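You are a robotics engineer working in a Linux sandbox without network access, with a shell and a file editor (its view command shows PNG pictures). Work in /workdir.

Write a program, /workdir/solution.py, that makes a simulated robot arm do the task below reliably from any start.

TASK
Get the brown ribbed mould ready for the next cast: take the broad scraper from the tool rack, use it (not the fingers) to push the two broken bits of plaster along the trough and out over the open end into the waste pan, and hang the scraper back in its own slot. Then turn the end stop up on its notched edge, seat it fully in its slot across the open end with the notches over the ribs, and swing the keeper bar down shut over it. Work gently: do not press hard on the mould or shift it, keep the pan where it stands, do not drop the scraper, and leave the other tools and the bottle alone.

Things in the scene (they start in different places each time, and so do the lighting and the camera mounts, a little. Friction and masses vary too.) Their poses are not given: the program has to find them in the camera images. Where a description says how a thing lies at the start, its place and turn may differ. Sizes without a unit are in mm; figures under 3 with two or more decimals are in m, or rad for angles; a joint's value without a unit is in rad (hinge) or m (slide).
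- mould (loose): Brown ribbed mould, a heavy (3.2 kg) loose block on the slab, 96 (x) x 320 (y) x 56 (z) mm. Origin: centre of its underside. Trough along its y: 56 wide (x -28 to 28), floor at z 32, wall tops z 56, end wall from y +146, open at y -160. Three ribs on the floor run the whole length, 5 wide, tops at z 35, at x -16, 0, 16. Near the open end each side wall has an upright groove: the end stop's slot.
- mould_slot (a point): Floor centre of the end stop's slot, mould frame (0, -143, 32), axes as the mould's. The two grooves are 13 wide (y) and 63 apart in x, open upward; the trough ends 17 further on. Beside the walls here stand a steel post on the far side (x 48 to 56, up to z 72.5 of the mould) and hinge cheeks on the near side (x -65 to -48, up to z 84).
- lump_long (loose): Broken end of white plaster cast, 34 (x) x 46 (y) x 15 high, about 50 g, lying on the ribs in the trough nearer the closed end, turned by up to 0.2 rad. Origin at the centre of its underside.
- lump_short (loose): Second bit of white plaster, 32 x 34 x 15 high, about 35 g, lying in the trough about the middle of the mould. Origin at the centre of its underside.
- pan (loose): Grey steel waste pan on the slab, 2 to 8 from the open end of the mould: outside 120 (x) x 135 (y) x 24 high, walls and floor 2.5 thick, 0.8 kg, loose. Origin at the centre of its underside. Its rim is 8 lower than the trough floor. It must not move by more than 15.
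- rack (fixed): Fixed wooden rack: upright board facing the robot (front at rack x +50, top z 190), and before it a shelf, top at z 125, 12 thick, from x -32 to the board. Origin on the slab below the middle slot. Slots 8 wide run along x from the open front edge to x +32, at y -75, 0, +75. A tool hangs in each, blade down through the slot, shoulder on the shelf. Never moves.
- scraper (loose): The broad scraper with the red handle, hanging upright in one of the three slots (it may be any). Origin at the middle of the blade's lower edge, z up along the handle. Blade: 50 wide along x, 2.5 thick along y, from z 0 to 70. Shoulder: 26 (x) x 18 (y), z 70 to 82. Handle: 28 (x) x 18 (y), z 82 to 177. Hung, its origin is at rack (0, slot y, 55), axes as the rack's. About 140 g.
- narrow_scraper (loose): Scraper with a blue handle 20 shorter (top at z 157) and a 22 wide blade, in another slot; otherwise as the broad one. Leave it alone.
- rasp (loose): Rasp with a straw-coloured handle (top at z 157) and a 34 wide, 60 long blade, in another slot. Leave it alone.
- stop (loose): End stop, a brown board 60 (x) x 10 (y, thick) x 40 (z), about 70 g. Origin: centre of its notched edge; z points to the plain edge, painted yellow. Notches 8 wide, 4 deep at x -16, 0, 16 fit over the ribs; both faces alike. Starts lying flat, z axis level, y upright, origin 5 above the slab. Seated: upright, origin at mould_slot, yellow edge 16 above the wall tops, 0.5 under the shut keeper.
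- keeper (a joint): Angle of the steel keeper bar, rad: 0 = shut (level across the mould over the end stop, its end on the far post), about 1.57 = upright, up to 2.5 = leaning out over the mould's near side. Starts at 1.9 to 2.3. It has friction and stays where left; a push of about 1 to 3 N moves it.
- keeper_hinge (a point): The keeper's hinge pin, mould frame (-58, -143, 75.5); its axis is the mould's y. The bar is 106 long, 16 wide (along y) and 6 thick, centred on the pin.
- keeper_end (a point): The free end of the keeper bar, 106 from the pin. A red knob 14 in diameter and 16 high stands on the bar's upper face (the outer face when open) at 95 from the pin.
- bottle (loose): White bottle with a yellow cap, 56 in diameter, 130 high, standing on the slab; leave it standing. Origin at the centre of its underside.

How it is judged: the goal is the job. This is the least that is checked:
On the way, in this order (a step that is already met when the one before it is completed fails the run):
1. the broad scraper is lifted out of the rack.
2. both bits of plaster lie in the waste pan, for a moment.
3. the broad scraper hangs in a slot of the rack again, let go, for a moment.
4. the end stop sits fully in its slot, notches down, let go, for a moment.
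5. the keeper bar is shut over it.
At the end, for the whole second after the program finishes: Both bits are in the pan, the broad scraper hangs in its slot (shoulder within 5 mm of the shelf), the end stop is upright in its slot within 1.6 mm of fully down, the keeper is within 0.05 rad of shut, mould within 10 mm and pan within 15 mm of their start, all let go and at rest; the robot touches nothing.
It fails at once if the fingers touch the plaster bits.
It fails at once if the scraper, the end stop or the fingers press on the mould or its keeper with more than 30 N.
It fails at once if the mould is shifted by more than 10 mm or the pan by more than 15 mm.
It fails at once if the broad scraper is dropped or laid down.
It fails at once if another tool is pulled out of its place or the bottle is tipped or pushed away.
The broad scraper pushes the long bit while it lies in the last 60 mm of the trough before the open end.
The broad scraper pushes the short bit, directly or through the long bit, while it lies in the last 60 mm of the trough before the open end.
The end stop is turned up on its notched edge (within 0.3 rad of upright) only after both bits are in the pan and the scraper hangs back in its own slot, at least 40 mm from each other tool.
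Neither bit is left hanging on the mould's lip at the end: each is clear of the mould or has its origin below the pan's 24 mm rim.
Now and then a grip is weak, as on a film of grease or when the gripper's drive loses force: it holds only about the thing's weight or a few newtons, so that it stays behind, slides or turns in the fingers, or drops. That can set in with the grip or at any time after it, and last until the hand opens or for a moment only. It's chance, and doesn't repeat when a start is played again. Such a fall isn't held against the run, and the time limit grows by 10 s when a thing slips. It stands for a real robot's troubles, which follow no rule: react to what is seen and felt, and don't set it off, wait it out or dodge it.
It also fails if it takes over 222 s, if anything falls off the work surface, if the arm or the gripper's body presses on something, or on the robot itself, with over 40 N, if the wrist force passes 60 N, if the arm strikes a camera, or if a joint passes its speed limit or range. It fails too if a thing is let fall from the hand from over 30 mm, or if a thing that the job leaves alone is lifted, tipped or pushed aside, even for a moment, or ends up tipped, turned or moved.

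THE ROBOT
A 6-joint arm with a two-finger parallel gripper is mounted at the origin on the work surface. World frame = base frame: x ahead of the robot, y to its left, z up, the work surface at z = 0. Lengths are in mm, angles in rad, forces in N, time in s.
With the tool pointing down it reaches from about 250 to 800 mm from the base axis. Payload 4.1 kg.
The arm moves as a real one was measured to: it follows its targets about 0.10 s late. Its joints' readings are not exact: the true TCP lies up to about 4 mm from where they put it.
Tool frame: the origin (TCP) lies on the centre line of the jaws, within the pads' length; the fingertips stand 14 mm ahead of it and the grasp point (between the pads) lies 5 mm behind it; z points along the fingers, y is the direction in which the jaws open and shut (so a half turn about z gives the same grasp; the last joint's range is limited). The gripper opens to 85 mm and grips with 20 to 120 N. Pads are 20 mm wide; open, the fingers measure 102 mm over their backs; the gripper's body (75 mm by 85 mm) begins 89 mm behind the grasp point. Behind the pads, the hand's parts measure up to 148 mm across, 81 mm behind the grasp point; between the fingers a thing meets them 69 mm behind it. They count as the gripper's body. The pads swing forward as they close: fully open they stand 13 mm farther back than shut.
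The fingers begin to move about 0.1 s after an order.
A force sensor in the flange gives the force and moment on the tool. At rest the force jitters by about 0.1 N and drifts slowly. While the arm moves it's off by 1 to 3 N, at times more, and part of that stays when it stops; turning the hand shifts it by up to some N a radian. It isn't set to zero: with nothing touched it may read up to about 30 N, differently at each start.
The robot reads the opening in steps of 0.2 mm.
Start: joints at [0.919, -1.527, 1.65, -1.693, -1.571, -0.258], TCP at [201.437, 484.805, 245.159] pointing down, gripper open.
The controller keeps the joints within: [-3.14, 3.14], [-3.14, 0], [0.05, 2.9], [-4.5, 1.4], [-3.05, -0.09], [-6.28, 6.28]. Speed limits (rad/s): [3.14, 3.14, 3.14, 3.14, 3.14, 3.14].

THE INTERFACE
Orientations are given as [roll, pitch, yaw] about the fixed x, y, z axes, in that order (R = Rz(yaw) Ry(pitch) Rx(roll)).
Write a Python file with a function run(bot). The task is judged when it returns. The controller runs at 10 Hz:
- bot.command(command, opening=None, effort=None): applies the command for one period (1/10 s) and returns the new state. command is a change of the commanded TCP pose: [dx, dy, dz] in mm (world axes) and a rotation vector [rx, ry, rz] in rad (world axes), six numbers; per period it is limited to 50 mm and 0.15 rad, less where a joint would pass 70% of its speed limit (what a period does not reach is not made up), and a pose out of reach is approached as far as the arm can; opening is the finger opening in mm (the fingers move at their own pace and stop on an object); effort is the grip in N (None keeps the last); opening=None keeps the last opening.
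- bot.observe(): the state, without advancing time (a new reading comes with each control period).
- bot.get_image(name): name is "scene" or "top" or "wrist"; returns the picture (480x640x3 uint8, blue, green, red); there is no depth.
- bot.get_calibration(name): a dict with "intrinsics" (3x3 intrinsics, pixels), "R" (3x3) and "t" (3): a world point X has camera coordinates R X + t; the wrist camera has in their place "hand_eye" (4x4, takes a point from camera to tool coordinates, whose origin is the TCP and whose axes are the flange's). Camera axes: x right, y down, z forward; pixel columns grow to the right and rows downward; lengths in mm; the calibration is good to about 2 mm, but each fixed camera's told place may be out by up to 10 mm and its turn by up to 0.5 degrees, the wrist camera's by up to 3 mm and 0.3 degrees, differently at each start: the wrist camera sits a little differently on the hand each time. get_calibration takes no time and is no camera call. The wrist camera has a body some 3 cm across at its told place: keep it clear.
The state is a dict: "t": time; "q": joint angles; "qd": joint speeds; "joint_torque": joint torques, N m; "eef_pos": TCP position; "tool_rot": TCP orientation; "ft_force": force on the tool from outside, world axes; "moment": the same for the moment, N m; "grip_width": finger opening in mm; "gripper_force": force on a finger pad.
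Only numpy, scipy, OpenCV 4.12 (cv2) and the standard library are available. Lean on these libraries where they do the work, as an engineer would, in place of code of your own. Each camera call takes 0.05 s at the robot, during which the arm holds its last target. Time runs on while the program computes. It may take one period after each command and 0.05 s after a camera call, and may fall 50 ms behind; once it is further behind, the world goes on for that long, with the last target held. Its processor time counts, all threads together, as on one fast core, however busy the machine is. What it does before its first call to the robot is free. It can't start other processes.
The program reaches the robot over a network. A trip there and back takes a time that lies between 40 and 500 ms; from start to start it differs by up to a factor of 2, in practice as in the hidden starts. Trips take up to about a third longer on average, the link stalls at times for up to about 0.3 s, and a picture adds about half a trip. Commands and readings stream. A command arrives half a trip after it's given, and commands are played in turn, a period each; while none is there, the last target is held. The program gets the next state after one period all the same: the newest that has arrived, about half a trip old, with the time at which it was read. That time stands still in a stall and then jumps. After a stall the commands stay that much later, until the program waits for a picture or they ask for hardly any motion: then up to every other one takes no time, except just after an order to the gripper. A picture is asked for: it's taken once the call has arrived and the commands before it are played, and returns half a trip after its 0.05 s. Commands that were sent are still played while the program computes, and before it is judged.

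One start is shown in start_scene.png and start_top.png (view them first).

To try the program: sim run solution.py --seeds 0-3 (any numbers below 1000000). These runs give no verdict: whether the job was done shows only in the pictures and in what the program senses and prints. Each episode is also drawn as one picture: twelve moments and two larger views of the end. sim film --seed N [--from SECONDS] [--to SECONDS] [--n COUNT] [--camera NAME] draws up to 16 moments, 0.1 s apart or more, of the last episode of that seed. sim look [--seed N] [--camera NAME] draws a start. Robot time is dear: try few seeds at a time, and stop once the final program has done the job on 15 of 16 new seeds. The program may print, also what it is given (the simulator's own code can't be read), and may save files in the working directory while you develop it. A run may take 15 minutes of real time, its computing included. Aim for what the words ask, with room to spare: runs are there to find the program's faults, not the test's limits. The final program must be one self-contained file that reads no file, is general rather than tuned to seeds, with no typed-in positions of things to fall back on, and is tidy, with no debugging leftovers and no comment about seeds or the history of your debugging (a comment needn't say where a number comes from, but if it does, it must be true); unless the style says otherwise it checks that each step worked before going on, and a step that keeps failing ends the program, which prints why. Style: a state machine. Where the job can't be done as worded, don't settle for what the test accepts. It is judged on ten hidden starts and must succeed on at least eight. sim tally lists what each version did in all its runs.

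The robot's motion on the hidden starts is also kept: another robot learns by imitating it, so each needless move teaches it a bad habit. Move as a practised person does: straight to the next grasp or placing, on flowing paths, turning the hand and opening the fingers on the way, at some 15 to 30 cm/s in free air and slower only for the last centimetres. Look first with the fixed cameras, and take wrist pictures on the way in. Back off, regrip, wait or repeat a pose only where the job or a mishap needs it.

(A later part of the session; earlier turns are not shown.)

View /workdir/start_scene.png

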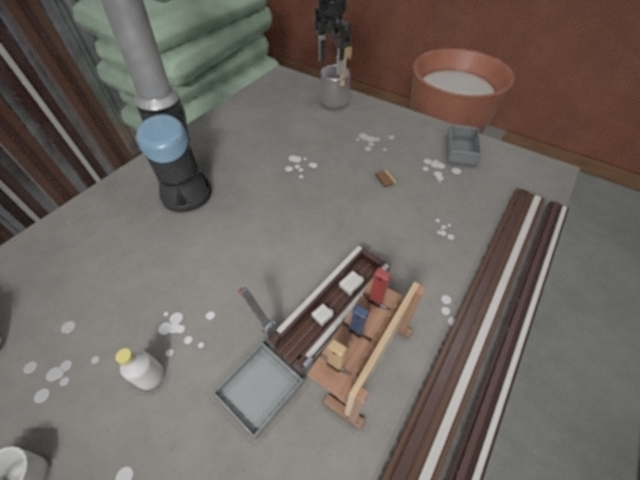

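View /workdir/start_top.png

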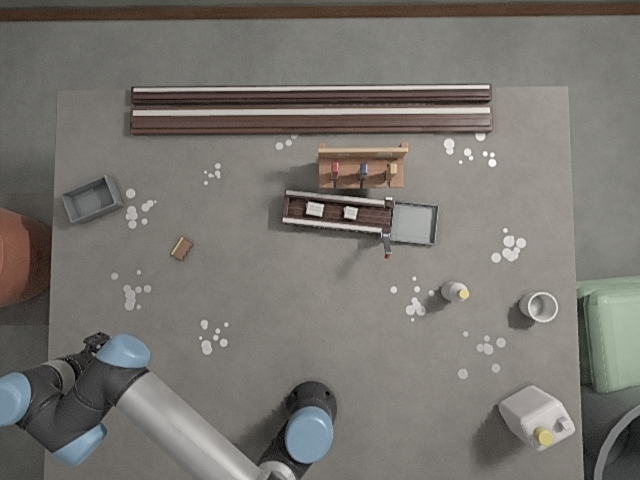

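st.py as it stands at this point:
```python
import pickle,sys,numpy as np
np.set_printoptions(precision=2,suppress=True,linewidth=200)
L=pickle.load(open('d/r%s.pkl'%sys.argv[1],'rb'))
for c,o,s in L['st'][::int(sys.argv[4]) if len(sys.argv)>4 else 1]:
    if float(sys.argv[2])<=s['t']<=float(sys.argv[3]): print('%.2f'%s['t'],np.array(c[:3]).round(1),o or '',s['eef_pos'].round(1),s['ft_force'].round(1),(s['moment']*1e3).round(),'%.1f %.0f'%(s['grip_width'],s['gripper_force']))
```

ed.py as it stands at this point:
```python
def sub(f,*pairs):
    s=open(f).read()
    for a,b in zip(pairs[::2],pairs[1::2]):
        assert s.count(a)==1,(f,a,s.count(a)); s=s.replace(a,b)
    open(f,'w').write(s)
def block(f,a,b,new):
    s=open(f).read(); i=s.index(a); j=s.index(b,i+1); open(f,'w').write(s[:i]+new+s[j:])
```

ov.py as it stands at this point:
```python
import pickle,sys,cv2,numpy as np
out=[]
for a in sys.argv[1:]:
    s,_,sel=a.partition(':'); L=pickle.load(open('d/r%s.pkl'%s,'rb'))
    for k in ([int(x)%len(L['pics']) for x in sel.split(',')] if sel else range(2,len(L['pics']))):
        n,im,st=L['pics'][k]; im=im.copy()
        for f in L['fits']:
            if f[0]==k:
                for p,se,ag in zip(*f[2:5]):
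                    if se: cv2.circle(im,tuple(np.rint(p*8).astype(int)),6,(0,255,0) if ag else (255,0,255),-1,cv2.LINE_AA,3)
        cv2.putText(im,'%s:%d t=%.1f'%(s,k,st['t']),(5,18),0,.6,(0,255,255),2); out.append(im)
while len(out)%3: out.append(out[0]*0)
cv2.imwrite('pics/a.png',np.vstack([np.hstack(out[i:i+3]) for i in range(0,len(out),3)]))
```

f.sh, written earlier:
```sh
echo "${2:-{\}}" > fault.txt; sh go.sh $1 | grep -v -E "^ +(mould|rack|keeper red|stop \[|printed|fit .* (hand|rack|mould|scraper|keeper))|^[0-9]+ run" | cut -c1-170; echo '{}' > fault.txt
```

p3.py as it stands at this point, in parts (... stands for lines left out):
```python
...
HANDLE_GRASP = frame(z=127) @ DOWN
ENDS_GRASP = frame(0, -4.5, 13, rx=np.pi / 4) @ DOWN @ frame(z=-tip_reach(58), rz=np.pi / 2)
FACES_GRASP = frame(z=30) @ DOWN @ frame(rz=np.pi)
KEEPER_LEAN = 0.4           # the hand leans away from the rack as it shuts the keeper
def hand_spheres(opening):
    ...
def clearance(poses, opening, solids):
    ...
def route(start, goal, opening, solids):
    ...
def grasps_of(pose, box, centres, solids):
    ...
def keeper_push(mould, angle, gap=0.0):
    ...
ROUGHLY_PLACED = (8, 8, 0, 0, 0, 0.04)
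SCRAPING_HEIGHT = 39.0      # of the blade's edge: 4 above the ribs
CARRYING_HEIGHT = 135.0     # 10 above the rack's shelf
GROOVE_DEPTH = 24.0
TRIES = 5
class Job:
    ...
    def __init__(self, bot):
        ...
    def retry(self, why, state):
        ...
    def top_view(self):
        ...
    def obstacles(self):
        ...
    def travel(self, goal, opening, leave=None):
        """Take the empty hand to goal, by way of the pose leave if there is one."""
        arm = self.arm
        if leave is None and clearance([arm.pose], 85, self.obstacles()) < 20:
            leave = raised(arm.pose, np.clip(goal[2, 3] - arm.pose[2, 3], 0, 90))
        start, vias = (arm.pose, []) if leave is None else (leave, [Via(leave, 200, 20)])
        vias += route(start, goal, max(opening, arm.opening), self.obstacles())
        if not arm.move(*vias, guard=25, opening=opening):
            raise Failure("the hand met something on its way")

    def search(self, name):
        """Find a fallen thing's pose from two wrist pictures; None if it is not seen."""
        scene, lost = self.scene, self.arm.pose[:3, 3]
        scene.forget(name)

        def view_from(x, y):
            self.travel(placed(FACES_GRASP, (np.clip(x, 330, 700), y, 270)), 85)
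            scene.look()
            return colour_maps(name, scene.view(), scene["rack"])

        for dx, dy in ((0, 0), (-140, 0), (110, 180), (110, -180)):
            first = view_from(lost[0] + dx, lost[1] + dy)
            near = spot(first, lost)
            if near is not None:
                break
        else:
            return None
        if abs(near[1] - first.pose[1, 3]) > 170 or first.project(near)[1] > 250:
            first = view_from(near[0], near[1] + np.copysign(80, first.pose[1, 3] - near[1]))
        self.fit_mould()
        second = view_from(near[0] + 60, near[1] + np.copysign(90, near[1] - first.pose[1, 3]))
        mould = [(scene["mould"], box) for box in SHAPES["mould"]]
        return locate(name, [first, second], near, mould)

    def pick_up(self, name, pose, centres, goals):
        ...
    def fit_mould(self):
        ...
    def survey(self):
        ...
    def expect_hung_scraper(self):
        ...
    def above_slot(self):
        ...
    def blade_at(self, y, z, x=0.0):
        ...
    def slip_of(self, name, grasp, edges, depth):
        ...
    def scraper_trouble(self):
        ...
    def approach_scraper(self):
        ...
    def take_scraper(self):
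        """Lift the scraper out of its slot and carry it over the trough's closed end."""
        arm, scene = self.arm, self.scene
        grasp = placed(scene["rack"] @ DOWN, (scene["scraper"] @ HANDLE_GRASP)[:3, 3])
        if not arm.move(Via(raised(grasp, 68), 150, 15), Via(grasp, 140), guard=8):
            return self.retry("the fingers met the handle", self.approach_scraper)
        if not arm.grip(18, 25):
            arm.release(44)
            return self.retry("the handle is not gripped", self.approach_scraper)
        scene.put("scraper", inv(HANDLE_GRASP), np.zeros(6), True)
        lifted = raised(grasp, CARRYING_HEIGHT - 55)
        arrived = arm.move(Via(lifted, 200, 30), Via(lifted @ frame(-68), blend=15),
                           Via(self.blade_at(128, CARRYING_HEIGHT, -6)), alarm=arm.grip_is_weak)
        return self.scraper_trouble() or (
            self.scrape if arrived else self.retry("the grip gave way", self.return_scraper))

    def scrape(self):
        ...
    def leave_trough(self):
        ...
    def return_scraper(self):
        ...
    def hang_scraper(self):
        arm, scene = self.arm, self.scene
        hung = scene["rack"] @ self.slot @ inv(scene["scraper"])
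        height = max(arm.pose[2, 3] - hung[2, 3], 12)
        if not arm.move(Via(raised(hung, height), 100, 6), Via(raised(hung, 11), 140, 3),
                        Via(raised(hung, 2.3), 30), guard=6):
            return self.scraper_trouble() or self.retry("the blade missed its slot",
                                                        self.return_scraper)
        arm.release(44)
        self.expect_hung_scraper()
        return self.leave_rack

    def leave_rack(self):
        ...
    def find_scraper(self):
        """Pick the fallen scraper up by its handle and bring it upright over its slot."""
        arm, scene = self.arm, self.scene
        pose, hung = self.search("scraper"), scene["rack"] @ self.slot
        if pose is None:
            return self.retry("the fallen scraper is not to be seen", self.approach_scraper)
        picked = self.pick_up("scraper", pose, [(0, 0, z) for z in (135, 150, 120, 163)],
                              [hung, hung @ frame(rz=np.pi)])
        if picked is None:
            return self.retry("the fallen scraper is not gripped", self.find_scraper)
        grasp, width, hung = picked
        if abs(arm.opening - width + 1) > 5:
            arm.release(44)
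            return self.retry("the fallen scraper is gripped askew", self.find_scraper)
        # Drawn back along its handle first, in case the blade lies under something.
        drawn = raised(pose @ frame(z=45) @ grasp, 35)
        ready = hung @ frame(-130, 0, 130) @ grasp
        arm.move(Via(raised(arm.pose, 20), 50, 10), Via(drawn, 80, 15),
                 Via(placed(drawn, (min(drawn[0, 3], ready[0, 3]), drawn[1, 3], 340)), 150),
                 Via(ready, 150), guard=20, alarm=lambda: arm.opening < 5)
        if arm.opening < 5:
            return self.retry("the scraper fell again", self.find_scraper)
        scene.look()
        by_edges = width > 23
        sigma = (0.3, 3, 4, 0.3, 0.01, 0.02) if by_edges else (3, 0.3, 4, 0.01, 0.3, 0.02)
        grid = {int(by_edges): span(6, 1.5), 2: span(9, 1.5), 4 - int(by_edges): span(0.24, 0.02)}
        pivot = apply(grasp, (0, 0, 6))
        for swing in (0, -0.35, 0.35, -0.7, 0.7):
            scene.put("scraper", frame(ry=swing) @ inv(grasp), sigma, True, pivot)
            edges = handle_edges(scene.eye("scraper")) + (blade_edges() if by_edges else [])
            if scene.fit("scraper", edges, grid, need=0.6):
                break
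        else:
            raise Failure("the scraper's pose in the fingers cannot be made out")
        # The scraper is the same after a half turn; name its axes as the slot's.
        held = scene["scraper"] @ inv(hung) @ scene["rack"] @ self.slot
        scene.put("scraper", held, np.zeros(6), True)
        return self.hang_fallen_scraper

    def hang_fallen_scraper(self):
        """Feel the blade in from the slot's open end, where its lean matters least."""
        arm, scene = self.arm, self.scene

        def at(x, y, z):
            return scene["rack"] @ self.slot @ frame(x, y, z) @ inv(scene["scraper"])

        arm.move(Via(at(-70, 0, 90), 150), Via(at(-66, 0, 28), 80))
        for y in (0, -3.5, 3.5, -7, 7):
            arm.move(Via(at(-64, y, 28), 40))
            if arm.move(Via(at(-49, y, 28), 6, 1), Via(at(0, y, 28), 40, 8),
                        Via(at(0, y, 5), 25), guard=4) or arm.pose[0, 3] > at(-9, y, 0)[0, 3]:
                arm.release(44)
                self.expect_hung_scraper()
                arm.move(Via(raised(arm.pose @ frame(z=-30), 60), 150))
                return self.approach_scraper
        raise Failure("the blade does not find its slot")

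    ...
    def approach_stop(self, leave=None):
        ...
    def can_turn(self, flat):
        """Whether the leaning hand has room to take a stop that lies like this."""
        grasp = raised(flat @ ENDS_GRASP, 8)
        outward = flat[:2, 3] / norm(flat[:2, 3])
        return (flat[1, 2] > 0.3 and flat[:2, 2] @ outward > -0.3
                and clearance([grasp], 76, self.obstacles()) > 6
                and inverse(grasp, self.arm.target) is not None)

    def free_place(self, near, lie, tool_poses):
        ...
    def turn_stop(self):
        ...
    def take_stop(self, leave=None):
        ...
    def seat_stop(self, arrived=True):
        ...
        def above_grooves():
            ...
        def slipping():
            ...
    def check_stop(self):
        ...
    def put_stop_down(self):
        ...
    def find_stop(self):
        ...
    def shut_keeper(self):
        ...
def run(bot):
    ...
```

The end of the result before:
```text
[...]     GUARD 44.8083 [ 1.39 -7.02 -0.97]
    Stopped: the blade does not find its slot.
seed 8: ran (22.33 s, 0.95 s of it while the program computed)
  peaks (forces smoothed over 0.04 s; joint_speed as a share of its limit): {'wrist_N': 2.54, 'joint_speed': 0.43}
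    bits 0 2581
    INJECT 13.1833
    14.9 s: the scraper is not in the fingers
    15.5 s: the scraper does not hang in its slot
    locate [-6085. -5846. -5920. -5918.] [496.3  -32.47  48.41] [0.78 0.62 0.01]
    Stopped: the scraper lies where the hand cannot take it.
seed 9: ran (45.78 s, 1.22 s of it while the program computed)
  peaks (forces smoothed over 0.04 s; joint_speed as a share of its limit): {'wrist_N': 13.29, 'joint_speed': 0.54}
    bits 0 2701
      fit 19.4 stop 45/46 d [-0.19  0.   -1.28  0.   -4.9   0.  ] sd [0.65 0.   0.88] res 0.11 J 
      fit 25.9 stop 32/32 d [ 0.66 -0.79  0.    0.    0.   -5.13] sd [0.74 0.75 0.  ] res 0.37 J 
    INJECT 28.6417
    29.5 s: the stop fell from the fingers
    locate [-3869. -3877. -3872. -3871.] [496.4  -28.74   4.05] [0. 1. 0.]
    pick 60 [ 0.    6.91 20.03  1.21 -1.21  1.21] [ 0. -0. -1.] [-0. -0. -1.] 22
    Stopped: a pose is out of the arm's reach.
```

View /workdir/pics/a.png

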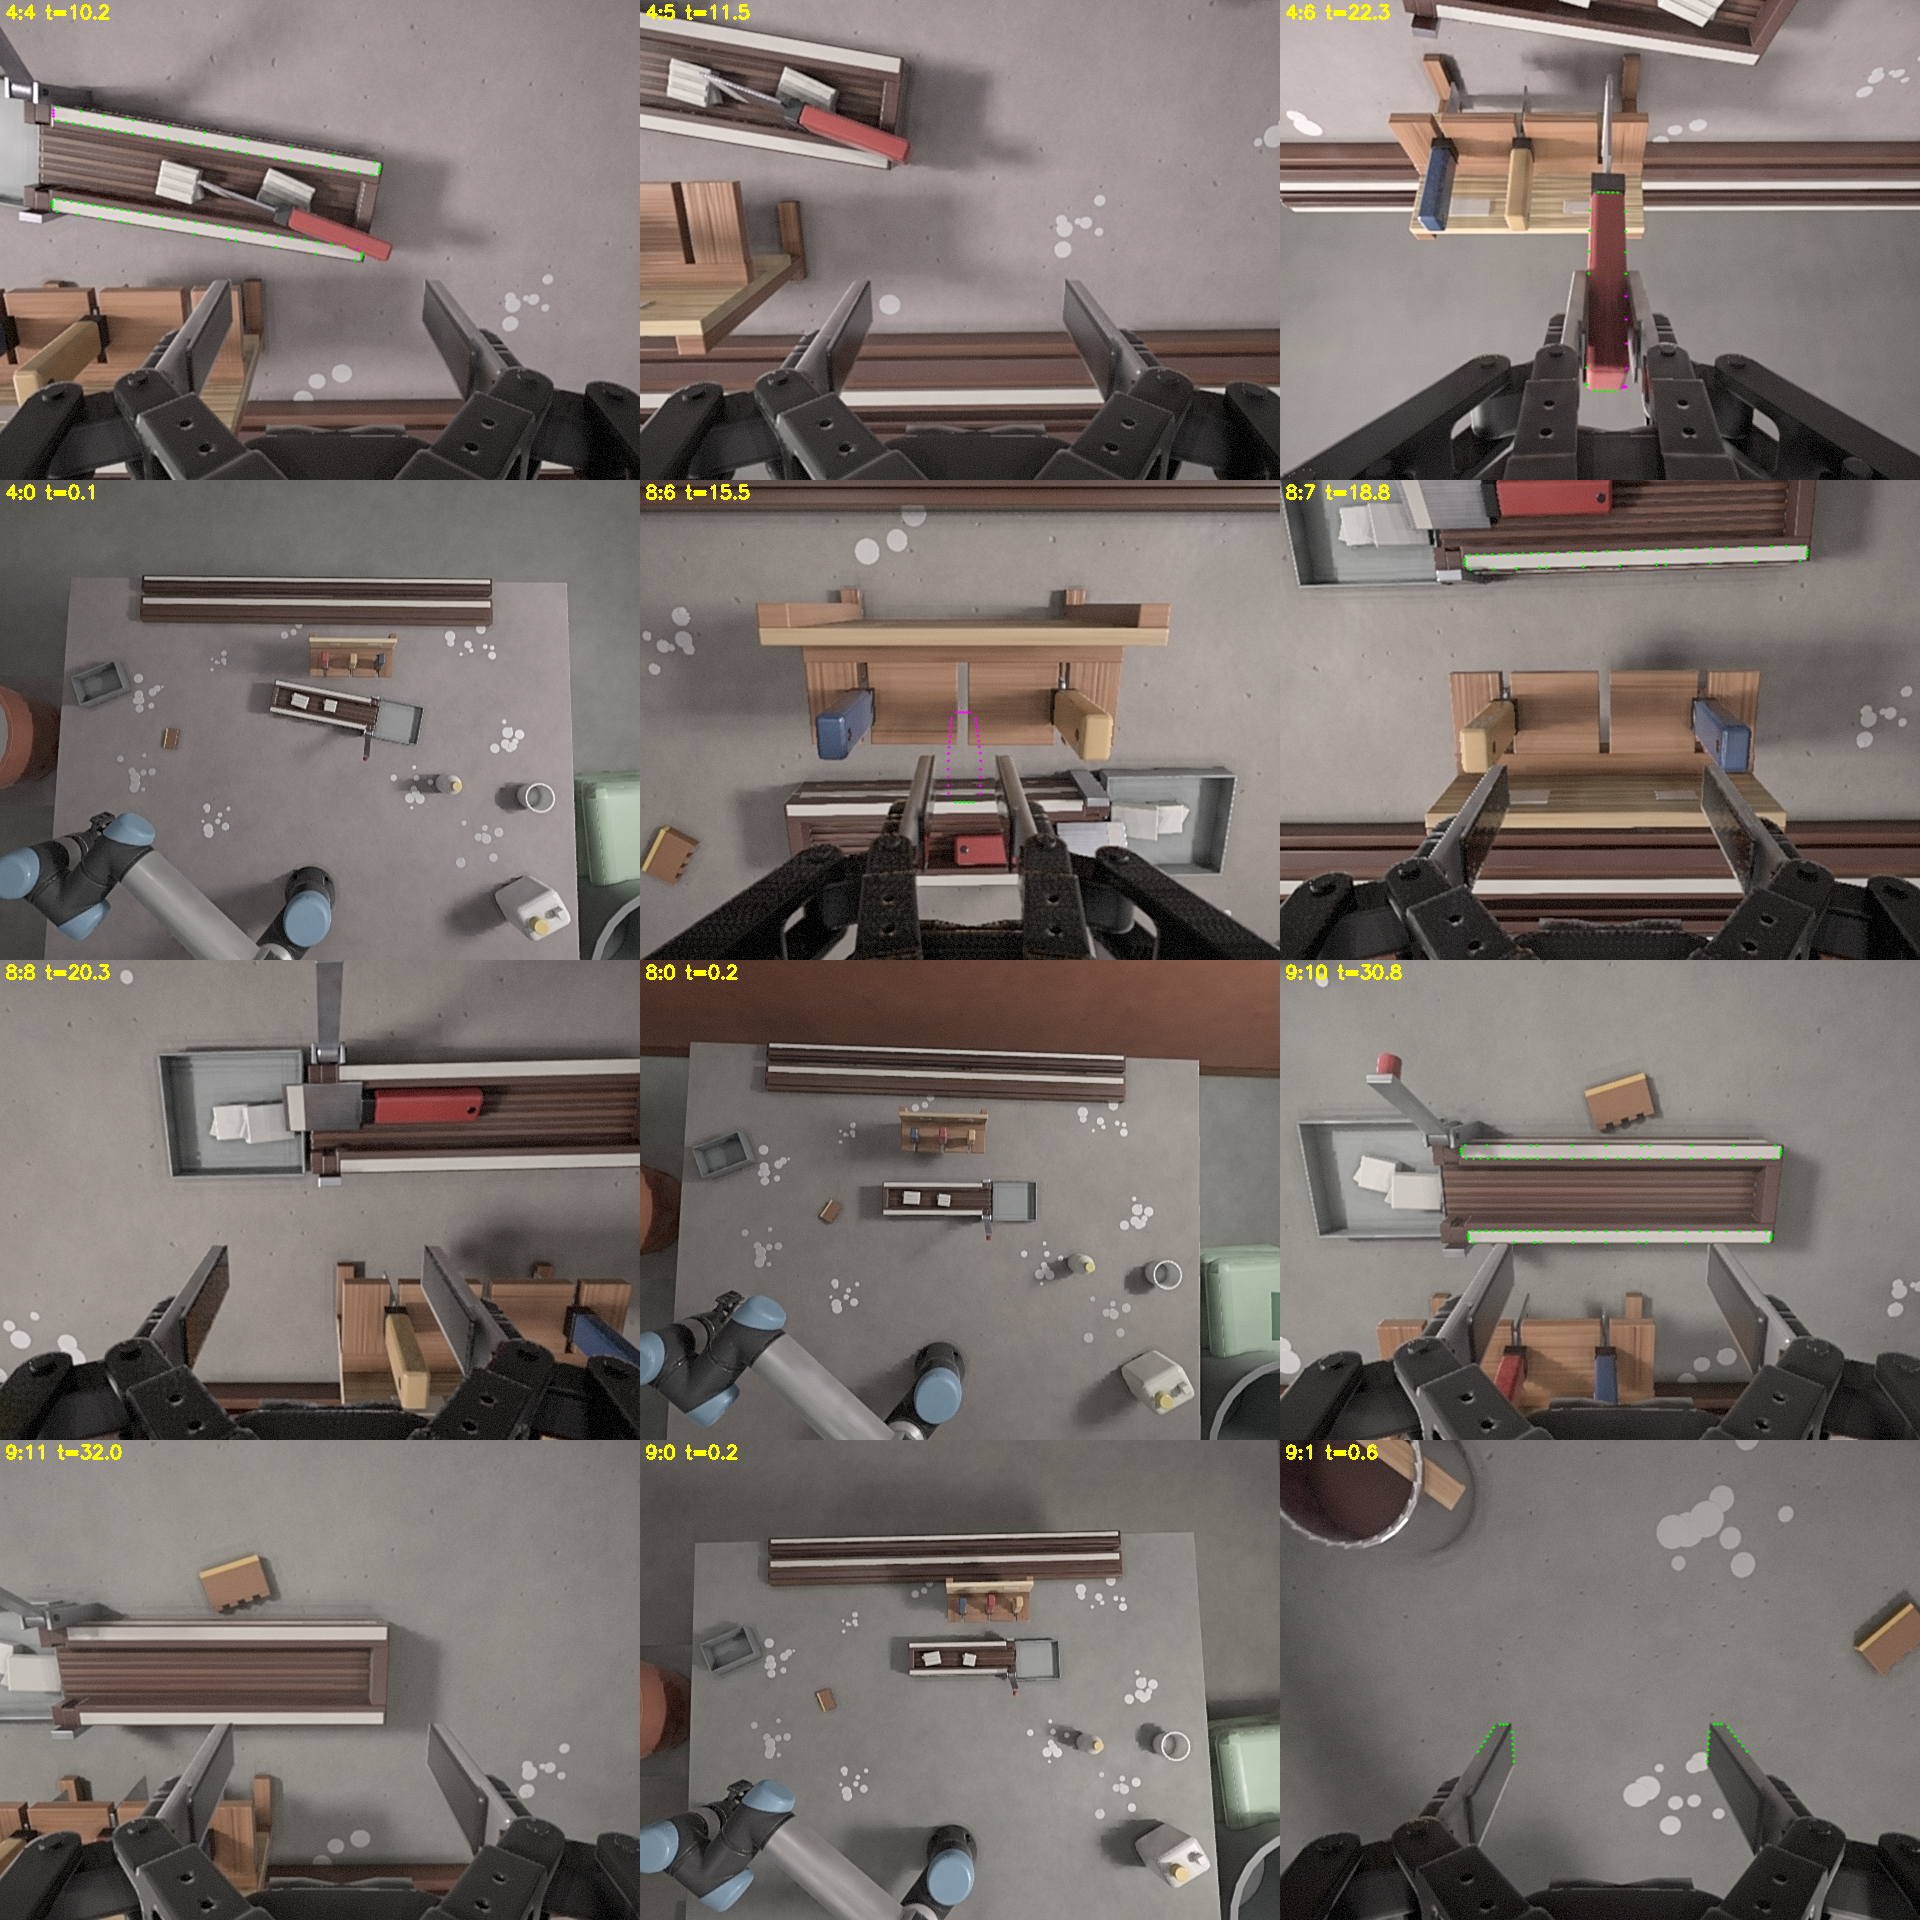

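```bash
cd /workdir; grep -E "fit 2[0-9].* scraper" all.log | tail -3; python3 st.py 4 23.5 28 3; python3 - <<'E'
from ed import *
sub('p3.py','''        if not arm.move(*vias, guard=25, opening=opening):''','''        if abs(arm.target[5]) > 3 and arm.plan(vias) is None:
            # The last joint has no room for the short way round.
            high = at_height(start, 280)
            unwound = high @ frame(rz=-2.5 * np.sign(arm.target[5]))
            vias = [Via(high), Via(unwound)] + route(unwound, goal, 85, self.obstacles())
        if not arm.move(*vias, guard=25, opening=opening):''',
'''                and clearance([grasp], 76, self.obstacles()) > 6
                and inverse(grasp, self.arm.target) is not None)''','''                and norm(apply(grasp, (0, 0, -295))[:2]) < 880
                and clearance([grasp], 76, self.obstacles()) > 6)''',
'''            self.travel(placed(FACES_GRASP, (np.clip(x, 330, 700), y, 270)), 85)''','''            x = np.clip(x, 330, scene["rack"][0, 3] - 70)
            self.travel(placed(FACES_GRASP, (x, y, 270)), 85)''',"or first.project(near)[1] > 250","or not 70 < first.project(near)[1] < 250",
"(0.3, 3, 4, 0.3, 0.01, 0.02) if by_edges else (3, 0.3, 4,","(0.3, 1.5, 2, 0.3, 0.01, 0.02) if by_edges else (1.5, 0.3, 2,")
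block('p3.py',"            if arm.move(Via(at(-49","                arm.release(44)\n                self.expect",'''            if arm.move(Via(at(-46, y, 28), 7, 1), Via(at(-8, y, 28), 30), guard=4):
                arm.move(Via(at(-8, y, 12), 30, 1), Via(at(-8, y, -4), 7), guard=3)
''')
sub('p3.py','at(-70, 0, 90), 150), Via(at(-66, 0, 28)','at(-76, 0, 90), 150), Via(at(-72, 0, 28)','at(-64, y','at(-68, y')
E
sh f.sh 4 "{'at':(1,16,5,5)}";  sh f.sh 8 "{'at':(1,72,5,5)}"; sh f.sh 9 "{'at':(3,22,4,5)}"; sh f.sh 11 "{'at':(3,25,8,9)}"; python3 ov.py 4:7,8,-1 8:6,8,-1 9:10,12,-1 11:10,11,-1
```

View /workdir/pics/a.png

```text
      fit 22.3 scraper 24/33 d [-12.59   0.07   2.81  11.47  87.37 -24.01] sd [0.45 0.23 1.38] res 0.26 J 
23.72 [ 0.5  0.  -7.7]  [591.7 -29.9 239. ] [-11.1  -1.1  -3.9] [ -76. 1943.   59.] 16.1 37
24.02 [ 1.2 -0.1  0.3]  [592.9 -29.9 222.1] [-11.4  -0.6  -4.3] [ -71. 1995.   68.] 16.1 37
24.32 [ 0.6  0.  -0. ]  [595.2 -29.9 222. ] [-11.7  -0.9  -3.9] [ -64. 1954.   64.] 16.1 37
24.62 [ 0.6  0.  -0. ]  [596.9 -29.9 222. ] [-11.7  -0.9  -4.6] [ -67. 1947.   61.] 16.1 37
24.92 [ 0.6  0.  -0. ]  [598.7 -29.9 222. ] [-11.9  -0.8  -4.7] [ -83. 1972.   62.] 16.1 37
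25.22 [ 0.6  0.  -0. ]  [600.5 -29.8 222. ] [-11.8  -0.8  -4.3] [ -68. 1957.   59.] 16.1 37
25.52 [ 0.6  0.  -0. ]  [602.3 -29.8 222. ] [-11.9  -1.3  -4.4] [ -79. 1968.   53.] 16.1 37
25.82 [ 0.6  0.  -0. ]  [604.1 -29.8 222. ] [-11.5  -0.9  -4.4] [ -77. 1950.   60.] 16.1 37
26.12 [ 0.6  0.  -0. ]  [605.8 -29.8 222. ] [-11.6  -0.6  -4.1] [ -70. 1941.   70.] 16.1 37
26.42 [ 0.6  0.  -0. ]  [607.6 -29.7 222. ] [-11.8  -1.   -4.5] [ -79. 1967.   57.] 16.1 37
26.72 [ 3.4  0.1 -0. ]  [609.4 -29.7 221.9] [-12.1  -0.9  -4.1] [ -74. 1962.   72.] 16.1 37
27.02 [ 4.   0.1 -0. ]  [617.5 -29.6 222. ] [-11.8  -0.9  -4.6] [ -76. 1966.   63.] 16.1 37
27.32 [ 4.   0.1 -0. ]  [629.7 -29.4 221.9] [-11.4  -0.7  -3.9] [ -71. 1953.   64.] 16.1 37
27.62 [ 4.   0.1 -0. ]  [641.1 -29.1 221.6] [-17.3  -0.7  -4.7] [   3. 3438.  184.] 16.1 37
27.92 [0. 0. 0.]  [638.6 -29.3 221.9] [-10.8  -0.9  -4.1] [ -80. 1920.   59.] 16.1 35
seed 4: ran (73.21 s, 1.07 s of it while the program computed)
  peaks (forces smoothed over 0.04 s; joint_speed as a share of its limit): {'wrist_N': 5.67, 'joint_speed': 0.54}
    INJECT 6.1333
    7.2 s: the scraper is not in the fingers
    locate [ -555. -3342. -3343. -3346.] [610.38  92.87  50.64] [-0.97 -0.22 -0.05]
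    pick 18 [-21.68   0.   128.79   0.     2.29  -0.  ] [-0.1  -0.71 -0.69] [ 0.75  0.01 -0.66] 8
    GUARD 30.725 [-0.11  1.13  3.56]
    bits 0 2539
      fit 51.6 stop 46/46 d [-0.56  0.   -1.51  0.    2.92  0.  ] sd [0.67 0.   0.61] res 0.22 J 
      fit 57.9 stop 32/32 d [-0.61 -2.55  0.    0.    0.   -7.74] sd [0.7  0.57 0.  ] res 0.16 J 
      fit 62.2 stop 28/29 d [  0.14  -0.07  -1.51   0.15 -10.55  -0.17] sd [0.29 0.1  0.59] res 0.07 J 
    slip stop [  0.14  -0.07  -1.51   0.15 -10.55  -0.17]
      fit 66.5 stop 32/32 d [-0.25 -0.16  0.72  2.54 -0.97  1.49] sd [0.45 0.73 0.73] res 0.05 J 
    keeper -0.014066485788661931
    Done: the mould is ready for the next cast.
seed 8: ran (61.54 s, 3.02 s of it while the program computed)
  peaks (forces smoothed over 0.04 s; joint_speed as a share of its limit): {'wrist_N': 2.54, 'joint_speed': 0.53}
    INJECT 12.4333
    13.0 s: the scraper is slipping
    bits 0 2583
    15.1 s: the scraper is not in the fingers
    16.0 s: the scraper does not hang in its slot
    locate [ 540.  906. 1009. 1274.] [ 421.36 -140.    114.96] [ 0.25  0.29 -0.92]
    23.2 s: the fallen scraper is not to be seen
    27.1 s: the scraper does not hang in its slot
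    locate [1003.  503.  506. 1723.] [ 422.79 -141.9   115.  ] [-0.23 -0.28 -0.93]
    34.2 s: the fallen scraper is not to be seen
    38.1 s: the scraper does not hang in its slot
    locate [1004.  549.  489. 1728.] [ 422.4 -142.6  115. ] [ 0.23  0.28 -0.93]
    45.3 s: the fallen scraper is not to be seen
    49.1 s: the scraper does not hang in its slot
    locate [1005.  829.  538. 1723.] [ 422.63 -143.06  114.7 ] [-0.26 -0.3  -0.92]
    56.3 s: the fallen scraper is not to be seen
    60.1 s: the scraper does not hang in its slot
    Stopped: 5 times over, the scraper does not hang in its slot.
seed 9: ran (69.26 s, 1.23 s of it while the program computed)
  peaks (forces smoothed over 0.04 s; joint_speed as a share of its limit): {'wrist_N': 10.26, 'joint_speed': 0.58}
    bits 0 2701
      fit 19.4 stop 45/46 d [-0.25  0.   -1.25  0.   -5.04  0.  ] sd [0.65 0.   0.88] res 0.12 J 
      fit 25.9 stop 27/32 d [ 0.44 -0.79  0.    0.    0.   -4.65] sd [0.75 0.75 0.  ] res 0.38 J 
    INJECT 28.6417
    29.5 s: the stop fell from the fingers
    locate [-4192. -2964. -4190. -4187.] [490.22  -2.03   4.04] [ 0. -1.  0.]
    pick 40 [  0.03 -10.49  20.     0.    -2.22  -2.22] [-0. -0. -1.] [-0.  0. -1.] 20
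      fit 48.9 stop 45/46 d [  0.23   0.    -1.7    0.   -20.63   0.  ] sd [0.53 0.   0.65] res 0.25 J 
      fit 55.1 stop 32/32 d [ -0.59  -1.11   0.     0.     0.   -13.98] sd [0.55 0.61 0.  ] res 0.31 J 
      fit 58.5 stop 27/29 d [  0.14  -0.07  -1.64   0.14 -45.05  -0.59] sd [0.29 0.1  0.57] res 0.08 J 
    slip stop [  0.14  -0.07  -1.64   0.14 -45.05  -0.59]
      fit 62.9 stop 32/32 d [ 0.4  -0.13  0.9   1.09 -0.5  -5.67] sd [0.5  0.75 0.73] res 0.07 J 
    keeper -0.006342951123715734
    Done: the mould is ready for the next cast.
seed 11: ran (143.25 s, 6.83 s of it while the program computed)
  peaks (forces smoothed over 0.04 s; joint_speed as a share of its limit): {'wrist_N': 40.64, 'joint_speed': 0.59}
    bits 0 2619
      fit 18.5 stop 43/46 d [-0.01  0.   -1.81  0.   -1.23  0.  ] sd [0.61 0.   0.9 ] res 0.27 J 
      fit 25.0 stop 32/32 d [ -0.04  -3.31   0.     0.     0.   -15.19] sd [0.74 0.75 0.  ] res 0.56 J 
    INJECT 28.1333
      fit 28.8 stop 13/32 d [ -0.04  -0.08 -20.72   0.13 503.3   -0.07] sd [0.3  0.14 0.72] res 0.11 J 
    28.8 s: the stop is slipping
      fit 31.9 stop 1/32 d [-0.   -0.55  0.    0.    0.   -1.86] sd [3.   1.16 0.  ] res 0.01 J 
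    31.9 s: the stop does not stand
    locate [-1259. -1259. -1259. -1259.] [ 515.22 -110.43   63.85] [-0.45 -0.    0.89]
    pick 60 [-14.    -6.33  31.34  -1.76   1.76   0.73] [-0.06  0.77 -0.63] [-0.1  -0.7  -0.71] 6
    GUARD 44.15 [ 1.46 -1.37  4.95]
    45.2 s: the fallen stop is not gripped
    locate [-1317. -1319.   381.   255.] [ 515.98 -109.66   59.34] [0.43 0.03 0.9 ]
    pick 60 [14.    6.58 31.2   1.75  1.75 -0.75] [-0.05  0.76 -0.64] [-0.1  -0.68 -0.72] 12
    GUARD 55.5083 [ 1.45 -0.83  5.16]
    56.7 s: the fallen stop is not gripped
    locate [-3132. -3131. -3127. -3132.] [ 519.   -105.76   45.12] [ 0.41 -0.9  -0.13]
    pick 40 [ 2.03 -4.54 20.   -1.55 -0.33  0.33] [-0.01  0.13 -0.99] [-0.41  0.06 -0.91] 10
    GUARD 65.6667 [ 10.17  10.2  -18.56]
    69.3 s: the stop does not lie where it did
    locate [-3044. -3042. -3042. -3041.] [523.76 -94.82  48.76] [ 0.46 -0.87  0.16]
    pick 40 [ 0.53 -1.01 20.    0.48 -1.95 -1.95] [-0.03 -0.16 -0.99] [-0.46  0.07 -0.88] 7
    GUARD 80.375 [-2.86  1.77  9.8 ]
    82.4 s: the fallen stop is not gripped
    locate [-3152. -3153. -2247. -3149.] [523.03 -94.09  47.65] [ 0.48 -0.87  0.13]
    pick 40 [ 0.59 -1.06 20.    0.5  -1.94 -1.94] [-0.03 -0.12 -0.99] [-0.48  0.07 -0.87] 8
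    GUARD 92.9417 [-3.05  1.63 10.71]
    95.0 s: the fallen stop is not gripped
    locate [-3144. -3146. -3146. -3142.] [522.88 -93.88  47.56] [ 0.46 -0.88  0.11]
    pick 40 [ 0.53 -1.01 20.    0.48 -1.95 -1.95] [-0.02 -0.11 -0.99] [-0.46  0.07 -0.89] 6
    GUARD 105.7417 [ 6.17 19.37 15.33]
    109.8 s: the stop does not lie where it did
    locate [-2841. -2835. -2838. -2837.] [525.25 -96.89  49.59] [-0.5   0.87  0.06]
    pick 40 [-12.14  -3.25  20.    -0.51   1.93  -1.93] [-0.01 -0.06 -1.  ] [-0.49  0.07 -0.87] 8
      fit 131.0 stop 44/46 d [ 0.82  0.   -1.62  0.   -0.31  0.  ] sd [0.49 0.   0.61] res 0.19 J 
      fit 137.7 stop 32/32 d [-0.28 -1.67  0.    0.    0.   -3.04] sd [0.51 0.52 0.  ] res 0.36 J 
      fit 140.8 stop 27/29 d [ 0.11  0.11 -0.46 -0.33 29.9  -1.63] sd [0.29 0.1  0.59] res 0.07 J 
    slip stop [ 0.11  0.11 -0.46 -0.33 29.9  -1.63]
    140.8 s: the slot is not to be seen
      fit 141.0 stop 27/30 d [ 0.13  0.15 -0.46 -0.38 24.17 -1.29] sd [0.29 0.1  0.59] res 0.06 J 
    slip stop [ 0.13  0.15 -0.46 -0.38 24.17 -1.29]
    141.0 s: the slot is not to be seen
      fit 141.3 stop 27/29 d [ 0.13  0.14 -0.48 -0.38 23.12 -1.18] sd [0.29 0.1  0.59] res 0.11 J 
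    slip stop [ 0.13  0.14 -0.48 -0.38 23.12 -1.18]
    141.3 s: the slot is not to be seen
      fit 141.6 stop 27/29 d [ 0.13  0.12 -0.48 -0.31 23.33 -1.14] sd [0.29 0.1  0.59] res 0.10 J 
    slip stop [ 0.13  0.12 -0.48 -0.31 23.33 -1.14]
    141.6 s: the slot is not to be seen
      fit 141.8 stop 27/29 d [ 0.12  0.09 -0.43 -0.27 22.85 -1.46] sd [0.29 0.1  0.59] res 0.09 J 
    slip stop [ 0.12  0.09 -0.43 -0.27 22.85 -1.46]
    141.8 s: the slot is not to be seen
    Stopped: 5 times over, the slot is not to be seen.
```

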